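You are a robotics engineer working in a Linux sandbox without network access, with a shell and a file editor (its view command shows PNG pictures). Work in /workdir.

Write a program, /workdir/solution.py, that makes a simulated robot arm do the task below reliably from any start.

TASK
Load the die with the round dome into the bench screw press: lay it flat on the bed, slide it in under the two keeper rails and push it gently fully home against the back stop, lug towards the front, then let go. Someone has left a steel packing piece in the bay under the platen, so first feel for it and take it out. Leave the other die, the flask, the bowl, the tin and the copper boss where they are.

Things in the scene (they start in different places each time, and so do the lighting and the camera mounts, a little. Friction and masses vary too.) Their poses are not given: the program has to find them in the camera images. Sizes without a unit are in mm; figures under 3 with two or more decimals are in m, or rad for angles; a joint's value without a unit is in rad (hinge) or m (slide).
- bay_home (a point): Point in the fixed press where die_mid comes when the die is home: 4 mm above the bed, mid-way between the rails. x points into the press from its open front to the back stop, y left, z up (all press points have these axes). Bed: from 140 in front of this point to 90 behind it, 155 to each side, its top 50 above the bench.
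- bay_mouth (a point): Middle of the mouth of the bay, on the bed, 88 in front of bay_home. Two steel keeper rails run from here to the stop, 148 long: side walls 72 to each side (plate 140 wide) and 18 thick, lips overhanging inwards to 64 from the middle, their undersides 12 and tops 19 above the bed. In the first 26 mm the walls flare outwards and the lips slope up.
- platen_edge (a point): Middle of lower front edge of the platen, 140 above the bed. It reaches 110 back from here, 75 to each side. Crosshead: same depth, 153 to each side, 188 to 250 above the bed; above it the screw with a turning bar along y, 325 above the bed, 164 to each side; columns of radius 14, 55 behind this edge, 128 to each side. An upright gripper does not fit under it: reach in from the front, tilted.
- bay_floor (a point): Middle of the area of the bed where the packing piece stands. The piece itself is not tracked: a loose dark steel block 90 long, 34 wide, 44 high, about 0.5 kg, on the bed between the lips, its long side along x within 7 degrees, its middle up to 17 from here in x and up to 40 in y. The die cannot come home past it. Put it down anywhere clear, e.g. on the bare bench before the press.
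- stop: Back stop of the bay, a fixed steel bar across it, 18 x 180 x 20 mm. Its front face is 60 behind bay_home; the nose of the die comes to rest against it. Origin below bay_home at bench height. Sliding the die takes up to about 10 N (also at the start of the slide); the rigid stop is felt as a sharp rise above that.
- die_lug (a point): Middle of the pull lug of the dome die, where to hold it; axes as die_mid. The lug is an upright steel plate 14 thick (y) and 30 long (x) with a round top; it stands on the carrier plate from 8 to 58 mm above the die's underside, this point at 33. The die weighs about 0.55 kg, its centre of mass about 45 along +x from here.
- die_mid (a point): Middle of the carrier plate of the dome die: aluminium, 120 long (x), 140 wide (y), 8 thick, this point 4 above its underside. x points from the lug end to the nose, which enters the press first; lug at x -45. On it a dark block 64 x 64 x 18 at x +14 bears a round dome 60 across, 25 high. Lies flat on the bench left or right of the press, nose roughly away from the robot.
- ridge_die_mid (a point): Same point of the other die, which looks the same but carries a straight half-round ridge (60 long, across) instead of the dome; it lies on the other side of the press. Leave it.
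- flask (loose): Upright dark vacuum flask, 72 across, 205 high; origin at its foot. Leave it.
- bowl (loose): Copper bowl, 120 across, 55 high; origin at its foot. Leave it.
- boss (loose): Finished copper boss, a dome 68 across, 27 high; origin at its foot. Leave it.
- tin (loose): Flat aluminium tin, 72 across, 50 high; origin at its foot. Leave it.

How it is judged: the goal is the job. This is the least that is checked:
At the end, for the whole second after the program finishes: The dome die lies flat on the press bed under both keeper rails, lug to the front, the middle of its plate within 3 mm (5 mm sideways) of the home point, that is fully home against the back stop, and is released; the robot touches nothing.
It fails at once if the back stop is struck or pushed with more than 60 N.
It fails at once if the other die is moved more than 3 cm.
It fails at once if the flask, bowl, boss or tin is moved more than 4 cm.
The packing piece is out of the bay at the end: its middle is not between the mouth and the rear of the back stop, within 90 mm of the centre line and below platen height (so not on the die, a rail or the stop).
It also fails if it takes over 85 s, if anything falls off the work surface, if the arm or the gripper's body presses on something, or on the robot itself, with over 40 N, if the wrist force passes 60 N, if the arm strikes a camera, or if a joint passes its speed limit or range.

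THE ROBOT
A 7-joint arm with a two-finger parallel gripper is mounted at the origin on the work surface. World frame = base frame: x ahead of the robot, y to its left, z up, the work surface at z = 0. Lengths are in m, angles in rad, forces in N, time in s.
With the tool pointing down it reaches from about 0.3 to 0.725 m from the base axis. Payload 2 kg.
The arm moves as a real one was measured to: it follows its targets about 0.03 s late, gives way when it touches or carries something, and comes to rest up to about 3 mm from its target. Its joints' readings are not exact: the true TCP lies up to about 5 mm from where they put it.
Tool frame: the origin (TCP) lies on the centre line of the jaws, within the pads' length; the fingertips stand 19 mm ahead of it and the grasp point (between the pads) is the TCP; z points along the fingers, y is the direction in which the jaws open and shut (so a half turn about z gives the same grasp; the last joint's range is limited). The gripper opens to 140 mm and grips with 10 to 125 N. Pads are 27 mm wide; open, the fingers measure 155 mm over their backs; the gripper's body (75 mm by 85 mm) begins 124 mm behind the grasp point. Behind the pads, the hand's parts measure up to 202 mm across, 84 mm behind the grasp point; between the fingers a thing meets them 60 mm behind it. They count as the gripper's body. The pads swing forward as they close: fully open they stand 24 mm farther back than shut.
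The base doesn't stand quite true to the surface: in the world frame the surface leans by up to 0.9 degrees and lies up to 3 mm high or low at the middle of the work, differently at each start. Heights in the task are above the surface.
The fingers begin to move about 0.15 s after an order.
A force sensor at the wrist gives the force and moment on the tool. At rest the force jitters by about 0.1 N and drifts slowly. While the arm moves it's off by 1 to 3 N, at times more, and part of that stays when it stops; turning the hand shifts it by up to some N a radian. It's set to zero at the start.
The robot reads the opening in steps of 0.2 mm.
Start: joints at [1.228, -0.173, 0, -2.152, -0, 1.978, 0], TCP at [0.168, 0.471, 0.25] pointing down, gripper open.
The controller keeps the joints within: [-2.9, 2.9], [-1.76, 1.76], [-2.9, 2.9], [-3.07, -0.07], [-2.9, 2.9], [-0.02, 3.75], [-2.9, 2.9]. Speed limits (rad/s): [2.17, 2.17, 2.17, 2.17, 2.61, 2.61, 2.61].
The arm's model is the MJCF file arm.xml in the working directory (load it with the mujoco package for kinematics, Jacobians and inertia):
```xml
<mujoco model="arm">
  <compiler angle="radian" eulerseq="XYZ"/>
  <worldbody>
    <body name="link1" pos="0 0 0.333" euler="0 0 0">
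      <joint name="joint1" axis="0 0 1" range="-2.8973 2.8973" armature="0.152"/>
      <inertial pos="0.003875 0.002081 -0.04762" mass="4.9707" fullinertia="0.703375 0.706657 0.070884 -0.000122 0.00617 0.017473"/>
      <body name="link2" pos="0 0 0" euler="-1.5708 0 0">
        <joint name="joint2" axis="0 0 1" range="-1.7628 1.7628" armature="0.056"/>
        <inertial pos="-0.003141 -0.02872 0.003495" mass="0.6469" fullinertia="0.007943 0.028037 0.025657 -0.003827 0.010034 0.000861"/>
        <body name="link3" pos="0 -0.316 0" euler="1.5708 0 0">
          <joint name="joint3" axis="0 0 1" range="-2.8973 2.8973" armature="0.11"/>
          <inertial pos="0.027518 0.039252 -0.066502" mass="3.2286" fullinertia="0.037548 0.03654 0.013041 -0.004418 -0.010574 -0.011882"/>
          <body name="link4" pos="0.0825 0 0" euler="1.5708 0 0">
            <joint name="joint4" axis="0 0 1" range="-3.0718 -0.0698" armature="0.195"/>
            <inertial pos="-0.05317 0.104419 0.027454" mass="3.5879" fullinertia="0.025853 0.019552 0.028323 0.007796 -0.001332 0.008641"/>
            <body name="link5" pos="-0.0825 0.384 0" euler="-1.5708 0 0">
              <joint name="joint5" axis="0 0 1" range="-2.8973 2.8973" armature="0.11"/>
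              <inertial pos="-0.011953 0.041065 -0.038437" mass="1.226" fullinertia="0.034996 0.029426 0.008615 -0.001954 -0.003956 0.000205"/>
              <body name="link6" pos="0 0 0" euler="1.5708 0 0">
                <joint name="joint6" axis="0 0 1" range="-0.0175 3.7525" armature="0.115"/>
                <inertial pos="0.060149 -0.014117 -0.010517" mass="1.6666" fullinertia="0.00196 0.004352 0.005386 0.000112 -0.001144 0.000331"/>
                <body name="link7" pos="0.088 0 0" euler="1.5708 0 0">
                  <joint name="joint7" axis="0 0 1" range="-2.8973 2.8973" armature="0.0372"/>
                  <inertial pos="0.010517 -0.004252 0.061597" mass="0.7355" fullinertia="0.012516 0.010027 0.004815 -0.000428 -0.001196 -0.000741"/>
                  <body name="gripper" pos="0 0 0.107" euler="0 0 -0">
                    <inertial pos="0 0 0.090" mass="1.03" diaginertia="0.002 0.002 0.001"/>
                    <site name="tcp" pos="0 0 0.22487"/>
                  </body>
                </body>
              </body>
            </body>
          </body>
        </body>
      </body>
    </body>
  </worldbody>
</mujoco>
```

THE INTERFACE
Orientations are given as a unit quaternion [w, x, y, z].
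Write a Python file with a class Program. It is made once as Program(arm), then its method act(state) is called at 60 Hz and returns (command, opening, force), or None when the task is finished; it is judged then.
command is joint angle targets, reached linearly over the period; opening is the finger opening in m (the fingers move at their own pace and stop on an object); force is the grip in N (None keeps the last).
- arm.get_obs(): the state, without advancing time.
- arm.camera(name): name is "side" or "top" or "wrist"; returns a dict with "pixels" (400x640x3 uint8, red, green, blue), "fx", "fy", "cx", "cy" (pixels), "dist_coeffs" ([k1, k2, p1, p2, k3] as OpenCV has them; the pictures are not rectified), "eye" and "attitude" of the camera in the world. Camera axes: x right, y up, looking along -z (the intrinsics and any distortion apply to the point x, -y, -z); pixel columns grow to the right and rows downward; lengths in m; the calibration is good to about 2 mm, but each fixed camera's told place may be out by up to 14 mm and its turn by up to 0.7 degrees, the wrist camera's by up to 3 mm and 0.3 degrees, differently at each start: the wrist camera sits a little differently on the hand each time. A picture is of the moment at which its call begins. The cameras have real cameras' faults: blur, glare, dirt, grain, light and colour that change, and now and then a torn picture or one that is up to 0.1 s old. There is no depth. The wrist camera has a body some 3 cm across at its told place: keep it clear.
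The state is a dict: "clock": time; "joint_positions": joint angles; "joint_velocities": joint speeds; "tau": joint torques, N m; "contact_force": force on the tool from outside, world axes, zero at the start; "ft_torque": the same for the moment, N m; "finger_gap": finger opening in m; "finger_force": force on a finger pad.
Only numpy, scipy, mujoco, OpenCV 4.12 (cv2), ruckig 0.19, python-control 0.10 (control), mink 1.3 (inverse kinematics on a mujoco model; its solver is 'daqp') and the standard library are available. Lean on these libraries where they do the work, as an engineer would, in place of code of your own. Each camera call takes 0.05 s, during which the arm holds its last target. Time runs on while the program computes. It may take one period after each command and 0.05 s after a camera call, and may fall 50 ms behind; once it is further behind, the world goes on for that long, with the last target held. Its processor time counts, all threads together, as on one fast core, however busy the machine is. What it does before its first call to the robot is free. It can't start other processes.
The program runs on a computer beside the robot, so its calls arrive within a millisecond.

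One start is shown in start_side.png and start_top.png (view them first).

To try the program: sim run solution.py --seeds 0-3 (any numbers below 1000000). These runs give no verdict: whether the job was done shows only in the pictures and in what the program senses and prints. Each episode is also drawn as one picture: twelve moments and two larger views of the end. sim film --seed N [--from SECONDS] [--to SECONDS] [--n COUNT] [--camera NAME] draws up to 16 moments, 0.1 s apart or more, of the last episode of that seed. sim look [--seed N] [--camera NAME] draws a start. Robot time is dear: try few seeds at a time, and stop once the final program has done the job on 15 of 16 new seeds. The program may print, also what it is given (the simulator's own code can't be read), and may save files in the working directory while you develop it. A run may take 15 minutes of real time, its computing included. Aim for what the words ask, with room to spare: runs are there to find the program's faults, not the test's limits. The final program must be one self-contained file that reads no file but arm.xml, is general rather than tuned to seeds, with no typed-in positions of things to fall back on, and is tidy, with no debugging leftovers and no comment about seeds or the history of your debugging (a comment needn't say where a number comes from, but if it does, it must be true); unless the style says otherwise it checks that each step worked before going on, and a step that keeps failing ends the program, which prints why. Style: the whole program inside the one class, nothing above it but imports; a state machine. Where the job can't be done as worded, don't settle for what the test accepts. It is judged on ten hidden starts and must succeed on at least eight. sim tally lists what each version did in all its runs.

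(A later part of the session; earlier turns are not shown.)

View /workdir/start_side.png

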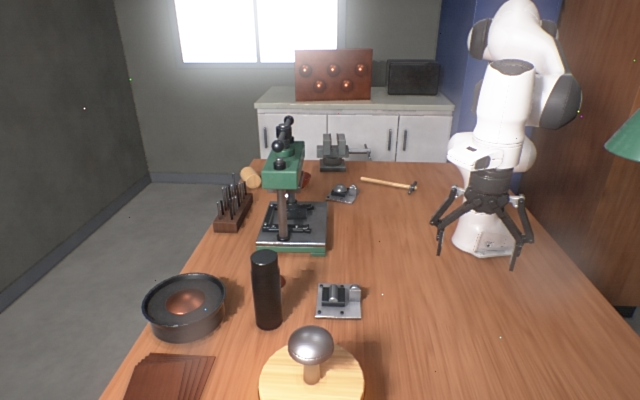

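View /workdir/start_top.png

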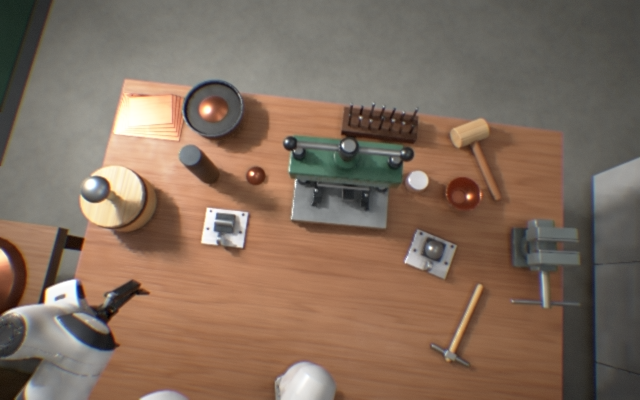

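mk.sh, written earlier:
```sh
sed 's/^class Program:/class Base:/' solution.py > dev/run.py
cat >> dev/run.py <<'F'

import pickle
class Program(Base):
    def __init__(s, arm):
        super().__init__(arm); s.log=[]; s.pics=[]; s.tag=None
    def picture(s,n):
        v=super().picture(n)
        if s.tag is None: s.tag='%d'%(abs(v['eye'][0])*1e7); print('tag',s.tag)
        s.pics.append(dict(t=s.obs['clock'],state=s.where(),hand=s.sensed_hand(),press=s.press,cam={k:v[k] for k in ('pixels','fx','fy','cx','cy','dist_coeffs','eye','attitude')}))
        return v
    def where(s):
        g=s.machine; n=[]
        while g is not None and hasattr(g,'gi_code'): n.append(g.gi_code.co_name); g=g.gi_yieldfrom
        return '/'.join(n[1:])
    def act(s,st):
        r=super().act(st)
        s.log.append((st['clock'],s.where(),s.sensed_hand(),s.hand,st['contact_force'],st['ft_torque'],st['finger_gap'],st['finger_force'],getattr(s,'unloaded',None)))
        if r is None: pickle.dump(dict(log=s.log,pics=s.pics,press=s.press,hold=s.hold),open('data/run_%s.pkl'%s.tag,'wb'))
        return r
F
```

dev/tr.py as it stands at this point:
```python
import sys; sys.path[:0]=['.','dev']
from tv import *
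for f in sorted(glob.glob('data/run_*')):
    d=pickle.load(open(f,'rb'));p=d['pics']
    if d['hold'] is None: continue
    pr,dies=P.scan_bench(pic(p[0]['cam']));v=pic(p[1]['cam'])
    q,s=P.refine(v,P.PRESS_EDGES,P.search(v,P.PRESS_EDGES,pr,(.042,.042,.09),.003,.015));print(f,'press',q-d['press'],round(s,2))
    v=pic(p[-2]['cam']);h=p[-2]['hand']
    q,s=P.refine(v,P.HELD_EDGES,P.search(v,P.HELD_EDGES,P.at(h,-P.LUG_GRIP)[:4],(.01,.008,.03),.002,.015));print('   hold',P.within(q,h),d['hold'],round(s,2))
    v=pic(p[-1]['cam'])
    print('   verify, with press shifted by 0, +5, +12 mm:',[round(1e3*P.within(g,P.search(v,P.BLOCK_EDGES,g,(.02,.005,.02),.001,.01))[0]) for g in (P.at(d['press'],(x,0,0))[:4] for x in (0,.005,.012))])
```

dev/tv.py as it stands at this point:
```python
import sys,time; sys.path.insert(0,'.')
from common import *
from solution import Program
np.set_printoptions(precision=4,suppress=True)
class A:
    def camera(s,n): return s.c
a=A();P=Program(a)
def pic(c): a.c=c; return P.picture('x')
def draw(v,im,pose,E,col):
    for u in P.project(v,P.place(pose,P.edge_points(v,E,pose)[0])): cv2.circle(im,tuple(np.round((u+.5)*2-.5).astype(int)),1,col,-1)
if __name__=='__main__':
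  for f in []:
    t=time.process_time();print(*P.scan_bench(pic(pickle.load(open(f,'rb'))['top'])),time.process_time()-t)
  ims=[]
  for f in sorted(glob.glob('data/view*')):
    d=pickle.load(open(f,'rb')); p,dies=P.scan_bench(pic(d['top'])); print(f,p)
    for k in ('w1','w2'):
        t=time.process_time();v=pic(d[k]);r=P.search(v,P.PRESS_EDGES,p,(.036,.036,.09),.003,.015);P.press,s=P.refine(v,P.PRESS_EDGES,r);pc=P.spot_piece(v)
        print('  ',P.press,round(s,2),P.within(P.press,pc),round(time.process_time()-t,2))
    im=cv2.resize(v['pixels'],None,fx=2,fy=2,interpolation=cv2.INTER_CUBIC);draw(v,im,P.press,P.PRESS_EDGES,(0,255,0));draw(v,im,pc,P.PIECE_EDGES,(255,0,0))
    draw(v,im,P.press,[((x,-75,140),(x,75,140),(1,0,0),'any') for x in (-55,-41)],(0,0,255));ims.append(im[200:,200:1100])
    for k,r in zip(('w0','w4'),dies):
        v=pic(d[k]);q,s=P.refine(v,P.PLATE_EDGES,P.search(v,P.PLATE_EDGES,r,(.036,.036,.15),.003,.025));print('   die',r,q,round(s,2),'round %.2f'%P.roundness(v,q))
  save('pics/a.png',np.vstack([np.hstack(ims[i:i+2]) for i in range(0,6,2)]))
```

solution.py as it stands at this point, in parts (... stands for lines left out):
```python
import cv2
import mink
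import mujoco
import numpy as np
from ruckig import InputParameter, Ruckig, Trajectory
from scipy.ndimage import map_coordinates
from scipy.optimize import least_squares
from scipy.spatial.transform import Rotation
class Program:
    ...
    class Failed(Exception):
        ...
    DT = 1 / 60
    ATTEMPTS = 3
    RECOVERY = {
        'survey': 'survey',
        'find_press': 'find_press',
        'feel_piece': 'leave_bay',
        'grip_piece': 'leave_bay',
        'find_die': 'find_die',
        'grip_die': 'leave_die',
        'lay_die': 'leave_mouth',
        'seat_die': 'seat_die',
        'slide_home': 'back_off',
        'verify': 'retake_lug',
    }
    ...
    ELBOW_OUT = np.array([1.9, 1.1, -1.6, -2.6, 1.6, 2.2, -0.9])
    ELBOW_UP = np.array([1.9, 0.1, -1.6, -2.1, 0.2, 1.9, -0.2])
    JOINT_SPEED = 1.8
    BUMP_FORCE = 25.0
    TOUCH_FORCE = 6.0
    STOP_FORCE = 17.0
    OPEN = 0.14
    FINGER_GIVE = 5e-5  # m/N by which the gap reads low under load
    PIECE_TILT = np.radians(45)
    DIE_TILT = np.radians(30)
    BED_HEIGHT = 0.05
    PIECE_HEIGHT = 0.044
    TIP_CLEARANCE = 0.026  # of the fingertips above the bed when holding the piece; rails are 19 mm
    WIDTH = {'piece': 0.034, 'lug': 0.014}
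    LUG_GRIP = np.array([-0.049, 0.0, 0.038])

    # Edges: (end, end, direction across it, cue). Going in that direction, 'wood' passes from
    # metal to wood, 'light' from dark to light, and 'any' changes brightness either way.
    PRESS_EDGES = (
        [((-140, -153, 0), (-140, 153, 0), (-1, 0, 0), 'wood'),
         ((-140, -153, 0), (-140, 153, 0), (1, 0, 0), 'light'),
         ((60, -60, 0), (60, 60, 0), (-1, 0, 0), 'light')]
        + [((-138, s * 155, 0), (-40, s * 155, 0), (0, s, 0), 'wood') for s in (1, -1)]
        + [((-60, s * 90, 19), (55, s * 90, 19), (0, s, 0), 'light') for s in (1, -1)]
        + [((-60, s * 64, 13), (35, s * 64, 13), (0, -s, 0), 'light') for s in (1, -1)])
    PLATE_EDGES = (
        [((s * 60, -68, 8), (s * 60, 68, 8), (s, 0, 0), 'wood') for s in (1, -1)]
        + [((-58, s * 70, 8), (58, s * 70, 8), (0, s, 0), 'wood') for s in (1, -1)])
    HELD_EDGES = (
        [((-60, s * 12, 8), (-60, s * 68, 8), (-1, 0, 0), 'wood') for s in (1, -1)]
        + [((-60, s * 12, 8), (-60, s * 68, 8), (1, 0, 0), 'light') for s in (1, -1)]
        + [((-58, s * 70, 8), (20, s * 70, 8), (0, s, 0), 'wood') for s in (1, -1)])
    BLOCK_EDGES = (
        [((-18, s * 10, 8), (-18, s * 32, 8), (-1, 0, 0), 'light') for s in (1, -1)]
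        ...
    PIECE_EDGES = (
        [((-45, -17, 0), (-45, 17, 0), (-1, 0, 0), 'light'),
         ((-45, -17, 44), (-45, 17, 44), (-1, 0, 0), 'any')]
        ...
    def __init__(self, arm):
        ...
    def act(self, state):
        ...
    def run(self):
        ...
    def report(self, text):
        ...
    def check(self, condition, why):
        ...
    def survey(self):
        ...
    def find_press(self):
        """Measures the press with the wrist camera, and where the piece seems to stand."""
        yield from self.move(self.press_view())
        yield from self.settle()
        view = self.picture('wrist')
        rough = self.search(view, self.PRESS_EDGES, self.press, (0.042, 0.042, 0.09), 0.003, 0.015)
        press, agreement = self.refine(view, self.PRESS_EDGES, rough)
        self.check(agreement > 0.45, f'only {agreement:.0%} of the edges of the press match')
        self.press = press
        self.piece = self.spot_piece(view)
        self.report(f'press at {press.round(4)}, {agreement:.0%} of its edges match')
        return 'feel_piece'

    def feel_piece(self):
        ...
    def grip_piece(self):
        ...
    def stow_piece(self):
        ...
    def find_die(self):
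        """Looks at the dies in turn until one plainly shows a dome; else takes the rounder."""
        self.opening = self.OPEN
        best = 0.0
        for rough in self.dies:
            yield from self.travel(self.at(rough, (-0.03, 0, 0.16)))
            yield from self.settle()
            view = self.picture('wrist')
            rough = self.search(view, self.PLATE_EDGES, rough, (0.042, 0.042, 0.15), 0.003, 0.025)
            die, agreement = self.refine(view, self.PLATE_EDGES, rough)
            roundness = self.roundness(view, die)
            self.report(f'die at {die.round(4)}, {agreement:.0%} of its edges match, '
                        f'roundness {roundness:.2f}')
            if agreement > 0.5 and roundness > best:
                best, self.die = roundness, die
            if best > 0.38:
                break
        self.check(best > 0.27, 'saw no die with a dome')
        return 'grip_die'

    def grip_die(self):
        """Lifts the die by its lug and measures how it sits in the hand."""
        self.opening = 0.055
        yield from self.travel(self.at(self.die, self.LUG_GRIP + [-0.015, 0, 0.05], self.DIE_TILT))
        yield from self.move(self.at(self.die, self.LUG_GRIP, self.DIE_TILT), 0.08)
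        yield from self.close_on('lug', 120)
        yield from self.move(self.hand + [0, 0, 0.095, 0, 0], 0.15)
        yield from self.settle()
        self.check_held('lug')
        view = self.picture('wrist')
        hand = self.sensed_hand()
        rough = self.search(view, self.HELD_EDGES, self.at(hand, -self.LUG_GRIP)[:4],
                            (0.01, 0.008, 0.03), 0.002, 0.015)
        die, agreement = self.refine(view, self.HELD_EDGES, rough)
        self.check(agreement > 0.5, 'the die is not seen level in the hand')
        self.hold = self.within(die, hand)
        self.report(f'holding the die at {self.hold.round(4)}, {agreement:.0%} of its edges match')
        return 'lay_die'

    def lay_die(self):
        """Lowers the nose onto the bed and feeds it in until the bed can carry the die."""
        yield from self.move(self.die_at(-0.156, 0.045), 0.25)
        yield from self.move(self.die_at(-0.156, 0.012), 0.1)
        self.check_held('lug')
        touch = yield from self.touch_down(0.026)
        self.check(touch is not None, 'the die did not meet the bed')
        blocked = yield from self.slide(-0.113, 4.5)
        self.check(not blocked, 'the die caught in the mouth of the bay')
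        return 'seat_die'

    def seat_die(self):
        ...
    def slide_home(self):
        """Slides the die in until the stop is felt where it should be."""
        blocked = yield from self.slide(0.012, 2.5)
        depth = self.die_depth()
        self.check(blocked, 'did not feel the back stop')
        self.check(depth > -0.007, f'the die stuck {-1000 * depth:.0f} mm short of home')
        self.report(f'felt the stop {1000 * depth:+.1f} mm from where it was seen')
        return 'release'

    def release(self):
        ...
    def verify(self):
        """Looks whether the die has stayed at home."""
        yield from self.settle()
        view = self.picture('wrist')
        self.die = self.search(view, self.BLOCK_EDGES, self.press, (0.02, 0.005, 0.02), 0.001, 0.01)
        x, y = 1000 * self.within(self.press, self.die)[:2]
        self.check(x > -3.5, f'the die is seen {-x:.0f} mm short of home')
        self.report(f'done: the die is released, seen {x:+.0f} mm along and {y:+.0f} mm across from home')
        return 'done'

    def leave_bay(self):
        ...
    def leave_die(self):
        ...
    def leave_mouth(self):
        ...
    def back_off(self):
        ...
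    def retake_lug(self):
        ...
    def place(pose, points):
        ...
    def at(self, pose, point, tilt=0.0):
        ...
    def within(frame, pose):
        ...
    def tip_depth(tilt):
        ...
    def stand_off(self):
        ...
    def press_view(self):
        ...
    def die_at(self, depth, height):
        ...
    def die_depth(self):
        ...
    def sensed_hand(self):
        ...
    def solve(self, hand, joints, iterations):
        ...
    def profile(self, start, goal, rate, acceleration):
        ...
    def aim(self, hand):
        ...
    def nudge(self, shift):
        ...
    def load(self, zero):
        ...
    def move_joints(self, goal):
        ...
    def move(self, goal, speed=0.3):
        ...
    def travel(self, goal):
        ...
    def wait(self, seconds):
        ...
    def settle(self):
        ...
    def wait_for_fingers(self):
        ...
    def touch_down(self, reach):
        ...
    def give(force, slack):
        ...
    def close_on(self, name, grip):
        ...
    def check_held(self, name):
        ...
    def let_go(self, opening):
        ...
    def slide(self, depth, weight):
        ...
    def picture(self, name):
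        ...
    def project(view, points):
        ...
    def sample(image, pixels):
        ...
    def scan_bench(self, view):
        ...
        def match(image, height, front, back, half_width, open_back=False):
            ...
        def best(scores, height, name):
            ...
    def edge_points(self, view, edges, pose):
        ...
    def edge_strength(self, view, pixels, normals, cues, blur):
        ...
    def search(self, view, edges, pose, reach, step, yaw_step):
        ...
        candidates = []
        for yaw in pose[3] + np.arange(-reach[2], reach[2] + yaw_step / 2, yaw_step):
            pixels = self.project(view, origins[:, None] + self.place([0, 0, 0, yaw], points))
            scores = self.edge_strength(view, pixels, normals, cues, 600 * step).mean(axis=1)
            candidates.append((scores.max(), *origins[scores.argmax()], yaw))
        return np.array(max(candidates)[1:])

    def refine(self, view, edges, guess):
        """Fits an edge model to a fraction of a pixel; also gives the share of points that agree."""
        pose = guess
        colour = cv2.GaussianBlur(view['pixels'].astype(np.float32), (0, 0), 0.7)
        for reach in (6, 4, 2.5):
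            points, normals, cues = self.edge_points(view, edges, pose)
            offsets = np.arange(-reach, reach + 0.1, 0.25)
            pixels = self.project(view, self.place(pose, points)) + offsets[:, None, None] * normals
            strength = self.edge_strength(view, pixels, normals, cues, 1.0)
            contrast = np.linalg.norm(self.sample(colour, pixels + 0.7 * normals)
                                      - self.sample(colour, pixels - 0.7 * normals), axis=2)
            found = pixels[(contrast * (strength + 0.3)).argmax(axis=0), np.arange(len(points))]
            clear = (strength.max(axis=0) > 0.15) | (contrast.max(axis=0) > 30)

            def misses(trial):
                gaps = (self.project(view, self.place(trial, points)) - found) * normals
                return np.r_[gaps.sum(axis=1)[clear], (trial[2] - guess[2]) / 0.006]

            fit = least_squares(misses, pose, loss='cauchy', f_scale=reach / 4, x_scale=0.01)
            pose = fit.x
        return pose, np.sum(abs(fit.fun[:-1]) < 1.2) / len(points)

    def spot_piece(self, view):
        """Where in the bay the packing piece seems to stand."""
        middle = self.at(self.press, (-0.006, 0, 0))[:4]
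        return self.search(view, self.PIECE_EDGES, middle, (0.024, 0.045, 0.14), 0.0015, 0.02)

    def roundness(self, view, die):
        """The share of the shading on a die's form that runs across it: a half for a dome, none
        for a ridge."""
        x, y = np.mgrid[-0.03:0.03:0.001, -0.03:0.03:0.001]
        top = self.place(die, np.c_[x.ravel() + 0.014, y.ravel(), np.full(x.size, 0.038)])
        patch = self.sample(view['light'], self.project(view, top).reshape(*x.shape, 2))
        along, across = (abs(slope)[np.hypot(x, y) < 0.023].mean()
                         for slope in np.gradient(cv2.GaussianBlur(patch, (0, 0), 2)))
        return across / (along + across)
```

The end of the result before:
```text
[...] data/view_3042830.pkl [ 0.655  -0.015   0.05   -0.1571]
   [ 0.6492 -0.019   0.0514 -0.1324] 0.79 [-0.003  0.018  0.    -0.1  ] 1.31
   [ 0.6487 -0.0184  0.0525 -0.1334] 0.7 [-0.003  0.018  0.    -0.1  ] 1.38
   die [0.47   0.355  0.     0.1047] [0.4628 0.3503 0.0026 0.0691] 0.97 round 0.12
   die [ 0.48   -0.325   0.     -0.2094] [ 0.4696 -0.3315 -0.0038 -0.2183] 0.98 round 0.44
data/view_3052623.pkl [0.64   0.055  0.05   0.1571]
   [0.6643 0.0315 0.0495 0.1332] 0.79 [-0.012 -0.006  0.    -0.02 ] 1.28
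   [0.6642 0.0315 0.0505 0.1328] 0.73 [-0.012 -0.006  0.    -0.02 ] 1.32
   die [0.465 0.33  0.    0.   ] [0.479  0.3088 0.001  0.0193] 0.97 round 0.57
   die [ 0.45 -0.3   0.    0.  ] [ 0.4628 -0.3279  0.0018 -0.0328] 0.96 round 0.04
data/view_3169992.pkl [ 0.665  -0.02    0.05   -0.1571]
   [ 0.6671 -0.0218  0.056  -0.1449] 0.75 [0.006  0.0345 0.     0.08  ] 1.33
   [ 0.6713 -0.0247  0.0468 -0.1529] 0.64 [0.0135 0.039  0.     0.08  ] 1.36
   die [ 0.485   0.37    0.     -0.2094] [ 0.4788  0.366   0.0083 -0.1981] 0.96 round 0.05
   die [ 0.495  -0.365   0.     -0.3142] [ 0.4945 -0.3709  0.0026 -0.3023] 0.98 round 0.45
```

```bash
cd /workdir; python - <<'E'
s=open('solution.py').read()
i=s.index("    def refine(");j=s.index("    def spot_piece(")
s=s[:i]+'''    def refine(self, view, edges, guess):
        """Fits an edge model to a fraction of a pixel; also gives the share of points that agree.

        The fit starts from several heights along the line of sight and allows for a slight lean.
        """
        colour = cv2.GaussianBlur(view['pixels'].astype(np.float32), (0, 0), 0.7)
        points, normals, cues = self.edge_points(view, edges, guess)
        sight = self.place(guess, points.mean(axis=0)) - view['eye']

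        def outline(pose):
            turn = Rotation.from_euler('ZYX', pose[3:])
            return self.project(view, turn.apply(points) + pose[:3])

        def misses(pose, found, clear):
            gaps = np.sum((outline(pose) - found) * normals, axis=1)[clear]
            return np.r_[gaps, (pose[2] - guess[2]) / 0.008, pose[4:] / 0.006]

        fits = []
        for rise in (-0.005, 0, 0.005):
            pose = np.r_[guess[:3] + sight * rise / sight[2], guess[3], 0, 0]
            for reach in (5, 2.5):
                pixels = outline(pose) + np.arange(-reach, reach + 0.1, 0.25)[:, None, None] * normals
                strength = self.edge_strength(view, pixels, normals, cues, 1.0)
                contrast = np.linalg.norm(self.sample(colour, pixels + 0.7 * normals)
                                          - self.sample(colour, pixels - 0.7 * normals), axis=2)
                found = pixels[(contrast * (strength + 0.3)).argmax(axis=0), np.arange(len(points))]
                clear = (strength.max(axis=0) > 0.15) | (contrast.max(axis=0) > 30)
                fit = least_squares(misses, pose, args=(found, clear), loss='cauchy',
                                    f_scale=reach / 4, x_scale=0.01, ftol=1e-4)
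                pose = fit.x
            fits.append((np.sum(abs(fit.fun[:-3]) < 1.2) / len(points), *pose[:4]))
        agreement, *pose = max(fits)
        return np.array(pose), agreement

'''+s[j:]
open('solution.py','w').write(s)
E
python dev/tr.py | sed 's/^   verify.*//' | grep .; python dev/tv.py | cut -c1-120
cat > dev/res.py <<'E'
import sys; sys.path[:0]=['.','dev']
from tv import *
ims=[]
for f in sorted(glob.glob('data/run_*')):
    d=pickle.load(open(f,'rb'));p=d['pics']
    pr,dies=P.scan_bench(pic(p[0]['cam']));v=pic(p[1]['cam'])
    q,s=P.refine(v,P.PRESS_EDGES,P.search(v,P.PRESS_EDGES,pr,(.042,.042,.09),.003,.015))
    w=pic(p[-1]['cam']);r=P.search(w,P.BLOCK_EDGES,q,(.02,.005,.02),.001,.01)
    L=[l for l in d['log'] if l[1]=='release'][0][2];T=[l for l in d['log'] if l[1].startswith('feel_piece/touch')][-1][2]
    print(f,'verify',P.within(q,r)*1e3,'stop',(P.within(q,L)-d['hold'])*1e3,'top',(P.within(q,T)[2]-.067)*1e3)
    im=cv2.resize(w['pixels'],None,fx=2,fy=2,interpolation=cv2.INTER_CUBIC);draw(w,im,q,P.PRESS_EDGES,(0,255,0));draw(w,im,r,P.BLOCK_EDGES,(255,0,0));ims.append(im[260:700,250:1050])
ims.append(ims[0]*0)
save('pics/a.png',np.vstack([np.hstack(ims[i:i+2]) for i in range(0,6,2)]))
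E
python dev/res.py
```

View /workdir/pics/a.png

```text
data/run_3005105.pkl press [ 0.0021  0.0008 -0.      0.    ] 0.78
   hold [-0.0481 -0.0009  0.0392 -0.0002] [-0.0478 -0.0008  0.0394  0.    ] 0.99
data/run_3033211.pkl press [ 0.0004 -0.0001 -0.0001  0.0034] 0.69
   hold [-0.0493 -0.0004  0.0374 -0.0034] [-0.0493 -0.0005  0.0373 -0.0026] 0.93
data/run_3042830.pkl press [ 0.0015 -0.0005 -0.0006  0.0187] 0.79
   hold [-0.0492 -0.0017  0.0374  0.0024] [-0.0491 -0.002   0.0373  0.007 ] 1.0
data/run_3052623.pkl press [ 0.0002 -0.     -0.0003 -0.0017] 0.81
   hold [-0.0485  0.0014  0.0375 -0.005 ] [-0.0485  0.0014  0.0371 -0.0079] 0.95
data/run_3169992.pkl press [ 0.001  -0.0013  0.0005  0.0173] 0.75
   hold [-0.0481 -0.0013  0.0383 -0.0016] [-0.0481 -0.0013  0.0382 -0.0012] 1.0
data/view_3005105.pkl [ 0.63 -0.03  0.05  0.  ]
   [ 0.6394 -0.0239  0.0507  0.022 ] 0.84 [-0.021 -0.006  0.    -0.08 ] 0.94
   [ 0.6392 -0.0224  0.0506  0.0095] 0.79 [-0.021  -0.0075  0.     -0.08  ] 0.98
   die [0.485  0.305  0.     0.2618] [0.4886 0.3161 0.0004 0.2663] 0.98 round 0.06
   die [ 0.47 -0.34  0.    0.  ] [ 0.4676 -0.3379 -0.003   0.0034] 0.98 round 0.43
data/view_3033211.pkl [ 0.665   0.      0.05   -0.1571]
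   [ 0.6826 -0.0018  0.0514 -0.1192] 0.71 [-0.0015 -0.009   0.     -0.08  ] 1.35
   [ 0.683  -0.0015  0.051  -0.1242] 0.65 [ 0.     -0.0105  0.     -0.1   ] 1.34
   die [0.485 0.34  0.    0.   ] [ 0.496   0.3423  0.0019 -0.0175] 0.98 round 0.46
   die [ 0.455  -0.315   0.     -0.1047] [ 0.4665 -0.3254  0.0029 -0.0803] 0.97 round 0.04
data/view_3037275.pkl [ 0.665   0.025   0.05   -0.0524]
   [ 0.6738  0.0206  0.0423 -0.0775] 0.75 [-0.0165 -0.0075  0.     -0.1   ] 1.35
   [ 0.6733  0.021   0.045  -0.0712] 0.74 [-0.015  -0.0075  0.     -0.1   ] 1.4
   die [0.445  0.365  0.     0.1571] [0.4452 0.3706 0.0041 0.1978] 0.98 round 0.06
   die [ 0.46   -0.305   0.     -0.1571] [ 0.4653 -0.3135 -0.0041 -0.1665] 0.98 round 0.53
data/view_3042830.pkl [ 0.655  -0.015   0.05   -0.1571]
   [ 0.6516 -0.0193  0.049  -0.1158] 0.82 [-0.003  0.018  0.    -0.14 ] 1.35
   [ 0.6508 -0.0191  0.0513 -0.1075] 0.79 [-0.003  0.018  0.    -0.14 ] 1.37
   die [0.47   0.355  0.     0.1047] [0.4628 0.3503 0.0026 0.0694] 0.97 round 0.12
   die [ 0.48   -0.325   0.     -0.2094] [ 0.4696 -0.3316 -0.0041 -0.2177] 0.98 round 0.44
data/view_3052623.pkl [0.64   0.055  0.05   0.1571]
   [0.6631 0.0303 0.0434 0.1323] 0.79 [-0.006  -0.0045  0.      0.    ] 1.34
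   [0.6628 0.0302 0.0461 0.1499] 0.75 [-0.006  -0.0045  0.     -0.04  ] 1.35
   die [0.465 0.33  0.    0.   ] [0.479  0.3088 0.0014 0.0198] 0.97 round 0.57
   die [ 0.45 -0.3   0.    0.  ] [ 0.4628 -0.3278  0.0018 -0.0331] 0.96 round 0.04
data/view_3169992.pkl [ 0.665  -0.02    0.05   -0.1571]
   [ 0.6673 -0.0218  0.0559 -0.1441] 0.77 [0.006  0.0345 0.     0.08  ] 1.02
   [ 0.6661 -0.0216  0.0548 -0.1359] 0.71 [0.009  0.0345 0.     0.06  ] 1.11
   die [ 0.485   0.37    0.     -0.2094] [ 0.4789  0.3659  0.008  -0.1965] 0.97 round 0.05
   die [ 0.495  -0.365   0.     -0.3142] [ 0.4945 -0.3709  0.0026 -0.3026] 0.99 round 0.46
data/run_3005105.pkl verify [-2. -2.  0. 20.] stop [-3.6529 -1.0875  1.0134 -1.6727] top -0.9588532417892648
data/run_3033211.pkl verify [ 0. -1.  0.  0.] stop [-2.769  -0.8664  1.2598 -4.8077] top 2.296302986893248
data/run_3042830.pkl verify [ -1.   2.   0. -20.] stop [ -2.8717   2.9947   1.3329 -20.7389] top -0.2931803509519104
data/run_3052623.pkl verify [-1. -2.  0.  0.] stop [-2.6301 -1.6038  1.2301  3.0392] top -0.6922944240279616
data/run_3169992.pkl verify [2. 1. 0. 0.] stop [ -1.2859   1.5149   3.5948 -15.712 ] top -1.239754425717693
```

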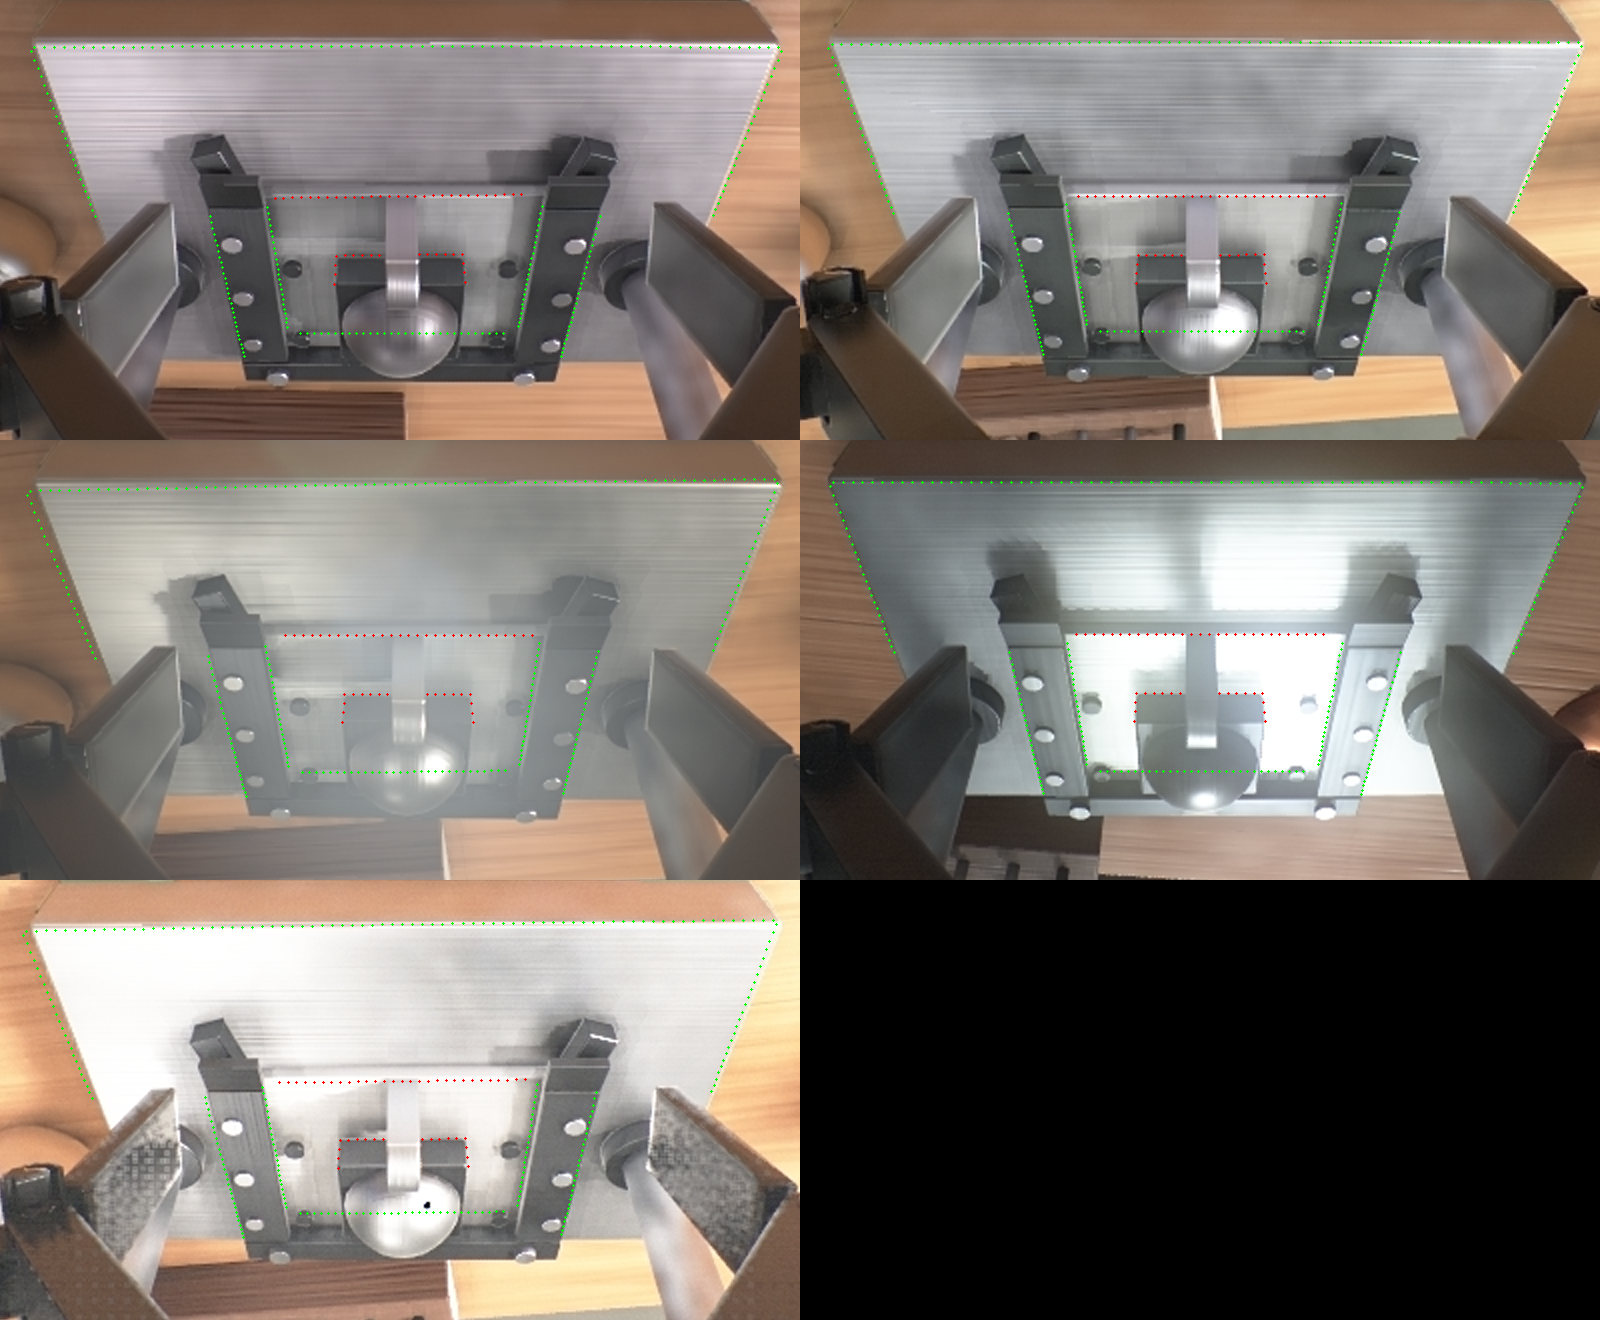

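```bash
cd /workdir; python - <<'E'
s=open('solution.py').read()
def rep(a,b):
    global s
    assert a in s,a
    s=s.replace(a,b)
rep(" and allows for a slight lean.",".")
rep("""        def outline(pose):
            turn = Rotation.from_euler('ZYX', pose[3:])
            return self.project(view, turn.apply(points) + pose[:3])
""","""        def outline(pose):
            return self.project(view, self.place(pose, points))
""")
rep(", pose[4:] / 0.006]","]");rep("guess[3], 0, 0]","guess[3]]");rep("fit.fun[:-3]","fit.fun[:-1]");rep("*pose[:4]))","*pose))")
i=s.index("    PRESS_EDGES = (");j=s.index("    PLATE_EDGES")
s=s[:i]+'''    PRESS_EDGES = (
        [((-140, -153, 0), (-140, 153, 0), (-1, 0, 0), 'wood'),
         ((-140, -153, 0), (-140, 153, 0), (1, 0, 0), 'light')]
        + [((-138, s * 155, 0), (-55, s * 155, 0), (0, s, 0), 'wood') for s in (1, -1)]
        + [((-60, s * 90, 19), (55, s * 90, 19), (0, s, 0), 'light') for s in (1, -1)])
    # Often blurred by shadows, so good for finding the press but not for measuring it.
    BAY_EDGES = (
        [((60, -60, 0), (60, 60, 0), (-1, 0, 0), 'light')]
        + [((-60, s * 64, 13), (35, s * 64, 13), (0, -s, 0), 'light') for s in (1, -1)])
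'''+s[j:]
rep("rough = self.search(view, self.PRESS_EDGES, self.press, (0.042, 0.042, 0.09), 0.003, 0.015)","rough = self.search(view, self.PRESS_EDGES + self.BAY_EDGES, self.press,\n                            (0.042, 0.042, 0.09), 0.003, 0.015)")
rep("agreement > 0.45","agreement > 0.5")
open('solution.py','w').write(s)
E
sed -i 's/P.search(v,P.PRESS_EDGES,/P.search(v,P.PRESS_EDGES+P.BAY_EDGES,/' dev/tr.py dev/tv.py dev/res.py
python dev/tr.py | sed 's/^   verify.*//' | grep .; python dev/tv.py | grep -v die| cut -c1-120; python dev/res.py
```

```text
data/run_3005105.pkl press [ 0.0008  0.0004 -0.0012 -0.0003] 0.94
   hold [-0.0479 -0.0008  0.0395 -0.0022] [-0.0478 -0.0008  0.0394  0.    ] 0.99
data/run_3033211.pkl press [ 0.0004 -0.0001 -0.0005  0.0002] 0.85
   hold [-0.0493 -0.0005  0.0374 -0.0018] [-0.0493 -0.0005  0.0373 -0.0026] 0.93
data/run_3042830.pkl press [ 0.0005  0.0001 -0.0008 -0.0002] 0.85
   hold [-0.0492 -0.002   0.0373  0.0081] [-0.0491 -0.002   0.0373  0.007 ] 1.0
data/run_3052623.pkl press [ 0.0003 -0.0001 -0.0002  0.0002] 0.88
   hold [-0.0489  0.0014  0.0372 -0.007 ] [-0.0485  0.0014  0.0371 -0.0079] 0.95
data/run_3169992.pkl press [ 0.0002  0.0001 -0.0003  0.0002] 0.83
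   hold [-0.0481 -0.0013  0.0382 -0.0004] [-0.0481 -0.0013  0.0382 -0.0012] 1.0
data/view_3005105.pkl [ 0.63 -0.03  0.05  0.  ]
   [ 0.6378 -0.0245  0.0503  0.0223] 0.92 [-0.0195 -0.006   0.     -0.1   ] 1.39
   [ 0.6381 -0.0233  0.0485  0.0221] 0.87 [-0.018 -0.006  0.    -0.08 ] 1.32
data/view_3033211.pkl [ 0.665   0.      0.05   -0.1571]
   [ 0.6826 -0.0015  0.0511 -0.1211] 0.78 [-0.0015 -0.0105  0.     -0.1   ] 1.35
   [ 0.6823 -0.0012  0.0505 -0.1285] 0.82 [ 0.0015 -0.0105  0.     -0.1   ] 1.39
data/view_3037275.pkl [ 0.665   0.025   0.05   -0.0524]
   [ 0.6733  0.0217  0.0491 -0.0853] 0.79 [-0.021  -0.0105  0.     -0.1   ] 1.33
   [ 0.6725  0.0218  0.0495 -0.0913] 0.88 [-0.0195 -0.0105  0.     -0.1   ] 1.35
data/view_3042830.pkl [ 0.655  -0.015   0.05   -0.1571]
   [ 0.6495 -0.0188  0.051  -0.1323] 0.89 [-0.003  0.018  0.    -0.1  ] 1.33
   [ 0.6506 -0.0173  0.0497 -0.134 ] 0.85 [-0.0015  0.0165  0.     -0.1   ] 1.36
data/view_3052623.pkl [0.64   0.055  0.05   0.1571]
   [0.6637 0.0317 0.0505 0.1329] 0.92 [-0.012 -0.006  0.    -0.02 ] 1.4
   [0.6641 0.0315 0.0506 0.1333] 0.88 [-0.012 -0.006  0.    -0.02 ] 1.37
data/view_3169992.pkl [ 0.665  -0.02    0.05   -0.1571]
   [ 0.6673 -0.0216  0.0557 -0.1448] 0.89 [0.006 0.033 0.    0.04 ] 1.39
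   [ 0.6662 -0.0208  0.0548 -0.1551] 0.82 [0.009 0.033 0.    0.06 ] 1.4
data/run_3005105.pkl verify [ 0. -1.  0. 20.] stop [-2.3272 -0.7845  2.1698 -1.4033] top 0.19749974040383922
data/run_3033211.pkl verify [ 1. -1.  0. 10.] stop [-2.7324 -1.0319  1.5975 -1.5938] top 2.6339943801908934
data/run_3042830.pkl verify [-0.  1.  0.  0.] stop [-1.8999  1.5363  1.4799 -1.797 ] top -0.14618451830247792
data/run_3052623.pkl verify [-1. -2.  0.  0.] stop [-2.7206 -1.4325  1.1947  1.152 ] top -0.7277659322948021
data/run_3169992.pkl verify [ 4. -1.  0. 10.] stop [-0.2875 -0.6016  4.4213  1.4346] top -0.41324342807802505
```

```bash
cd /workdir; sed -i 's/x > -3.5/x > -4.5/' solution.py; sh dev/mk.sh
sed 's/^class Program(Base):/class Logged(Base):/' dev/run.py > dev/f1.py; cp dev/f1.py dev/f2.py
cat >> dev/f1.py <<'E'
class Program(Logged):
    once={'the die is not seen level','the die is seen'}
    def check(s,c,why):
        for k in list(s.once):
            if why.startswith(k): s.once.remove(k); raise s.Failed('INJECTED '+why)
        super().check(c,why)
E
cat >> dev/f2.py <<'E'
class Program(Logged):
    once={'the die caught','the die stuck'}
    def spot_piece(s,v):
        p=s.within(s.press,super().spot_piece(v)); print('true piece',p)
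        return s.at(s.press,(0,-.04*np.sign(p[1]),0))[:4]
    def check(s,c,why):
        for k in list(s.once):
            if why.startswith(k): s.once.remove(k); raise s.Failed('INJECTED '+why)
        super().check(c,why)
E
sim run dev/f1.py --seeds 6; sim run dev/f2.py --seeds 7
```

```text
seed 6: ran (76.29 s, 1.04 s of it while the program computed)
  peaks (forces smoothed over 0.04 s; joint_speed as a share of its limit): {'wrist_N': 19.71, 'joint_speed': 0.71}
  printed:
    tag 3407559
      5.4 s  press at [ 0.6598 -0.0137  0.0533 -0.0437], 94% of its edges match
     10.7 s  felt the piece at [ 0.0135  0.0105 -0.0013 -0.04  ]
     23.4 s  piece put down on the bench
     26.2 s  die at [0.4848 0.3179 0.0058 0.1684], 96% of its edges match, roundness 0.05
     30.3 s  die at [ 0.4422 -0.3122  0.0047  0.2043], 96% of its edges match, roundness 0.49
     35.4 s  grip_die failed, trying again: INJECTED the die is not seen level in the hand
     42.5 s  die at [0.4848 0.3179 0.0058 0.1685], 94% of its edges match, roundness 0.04
     46.6 s  die at [ 0.4425 -0.3108  0.0048  0.2028], 96% of its edges match, roundness 0.50
     51.7 s  holding the die at [-0.049  -0.0015  0.0376 -0.0059], 97% of its edges match
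     64.6 s  felt the stop -0.3 mm from where it was seen
     67.6 s  verify failed, trying again: INJECTED the die is seen 0 mm short of home
     71.8 s  felt the stop +0.1 mm from where it was seen
     74.8 s  done: the die is released, seen -0 mm along and -1 mm across from home
seed 6 drawn, picture: /workdir/pics/film_21_6.png
1 run
seed 7: ran (70.75 s, 0.8 s of it while the program computed)
  peaks (forces smoothed over 0.04 s; joint_speed as a share of its limit): {'wrist_N': 21.25, 'joint_speed': 0.71}
  printed:
    tag 2751170
    true piece [-0.0105  0.03    0.      0.1   ]
      5.4 s  press at [ 0.664   0.0293  0.0543 -0.0883], 76% of its edges match
     21.6 s  felt the piece at [-0.      0.03   -0.0007  0.    ]
     34.4 s  piece put down on the bench
     36.9 s  die at [ 0.4922  0.3371  0.0066 -0.1363], 96% of its edges match, roundness 0.48
     42.0 s  holding the die at [-0.047  -0.0003  0.0384 -0.0037], 100% of its edges match
     48.6 s  lay_die failed, trying again: INJECTED the die caught in the mouth of the bay
     61.5 s  slide_home failed, trying again: INJECTED the die stuck 2 mm short of home
     66.2 s  felt the stop -1.3 mm from where it was seen
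     69.3 s  done: the die is released, seen +0 mm along and +0 mm across from home
seed 7 drawn, picture: /workdir/pics/film_22_7.png
1 run
```

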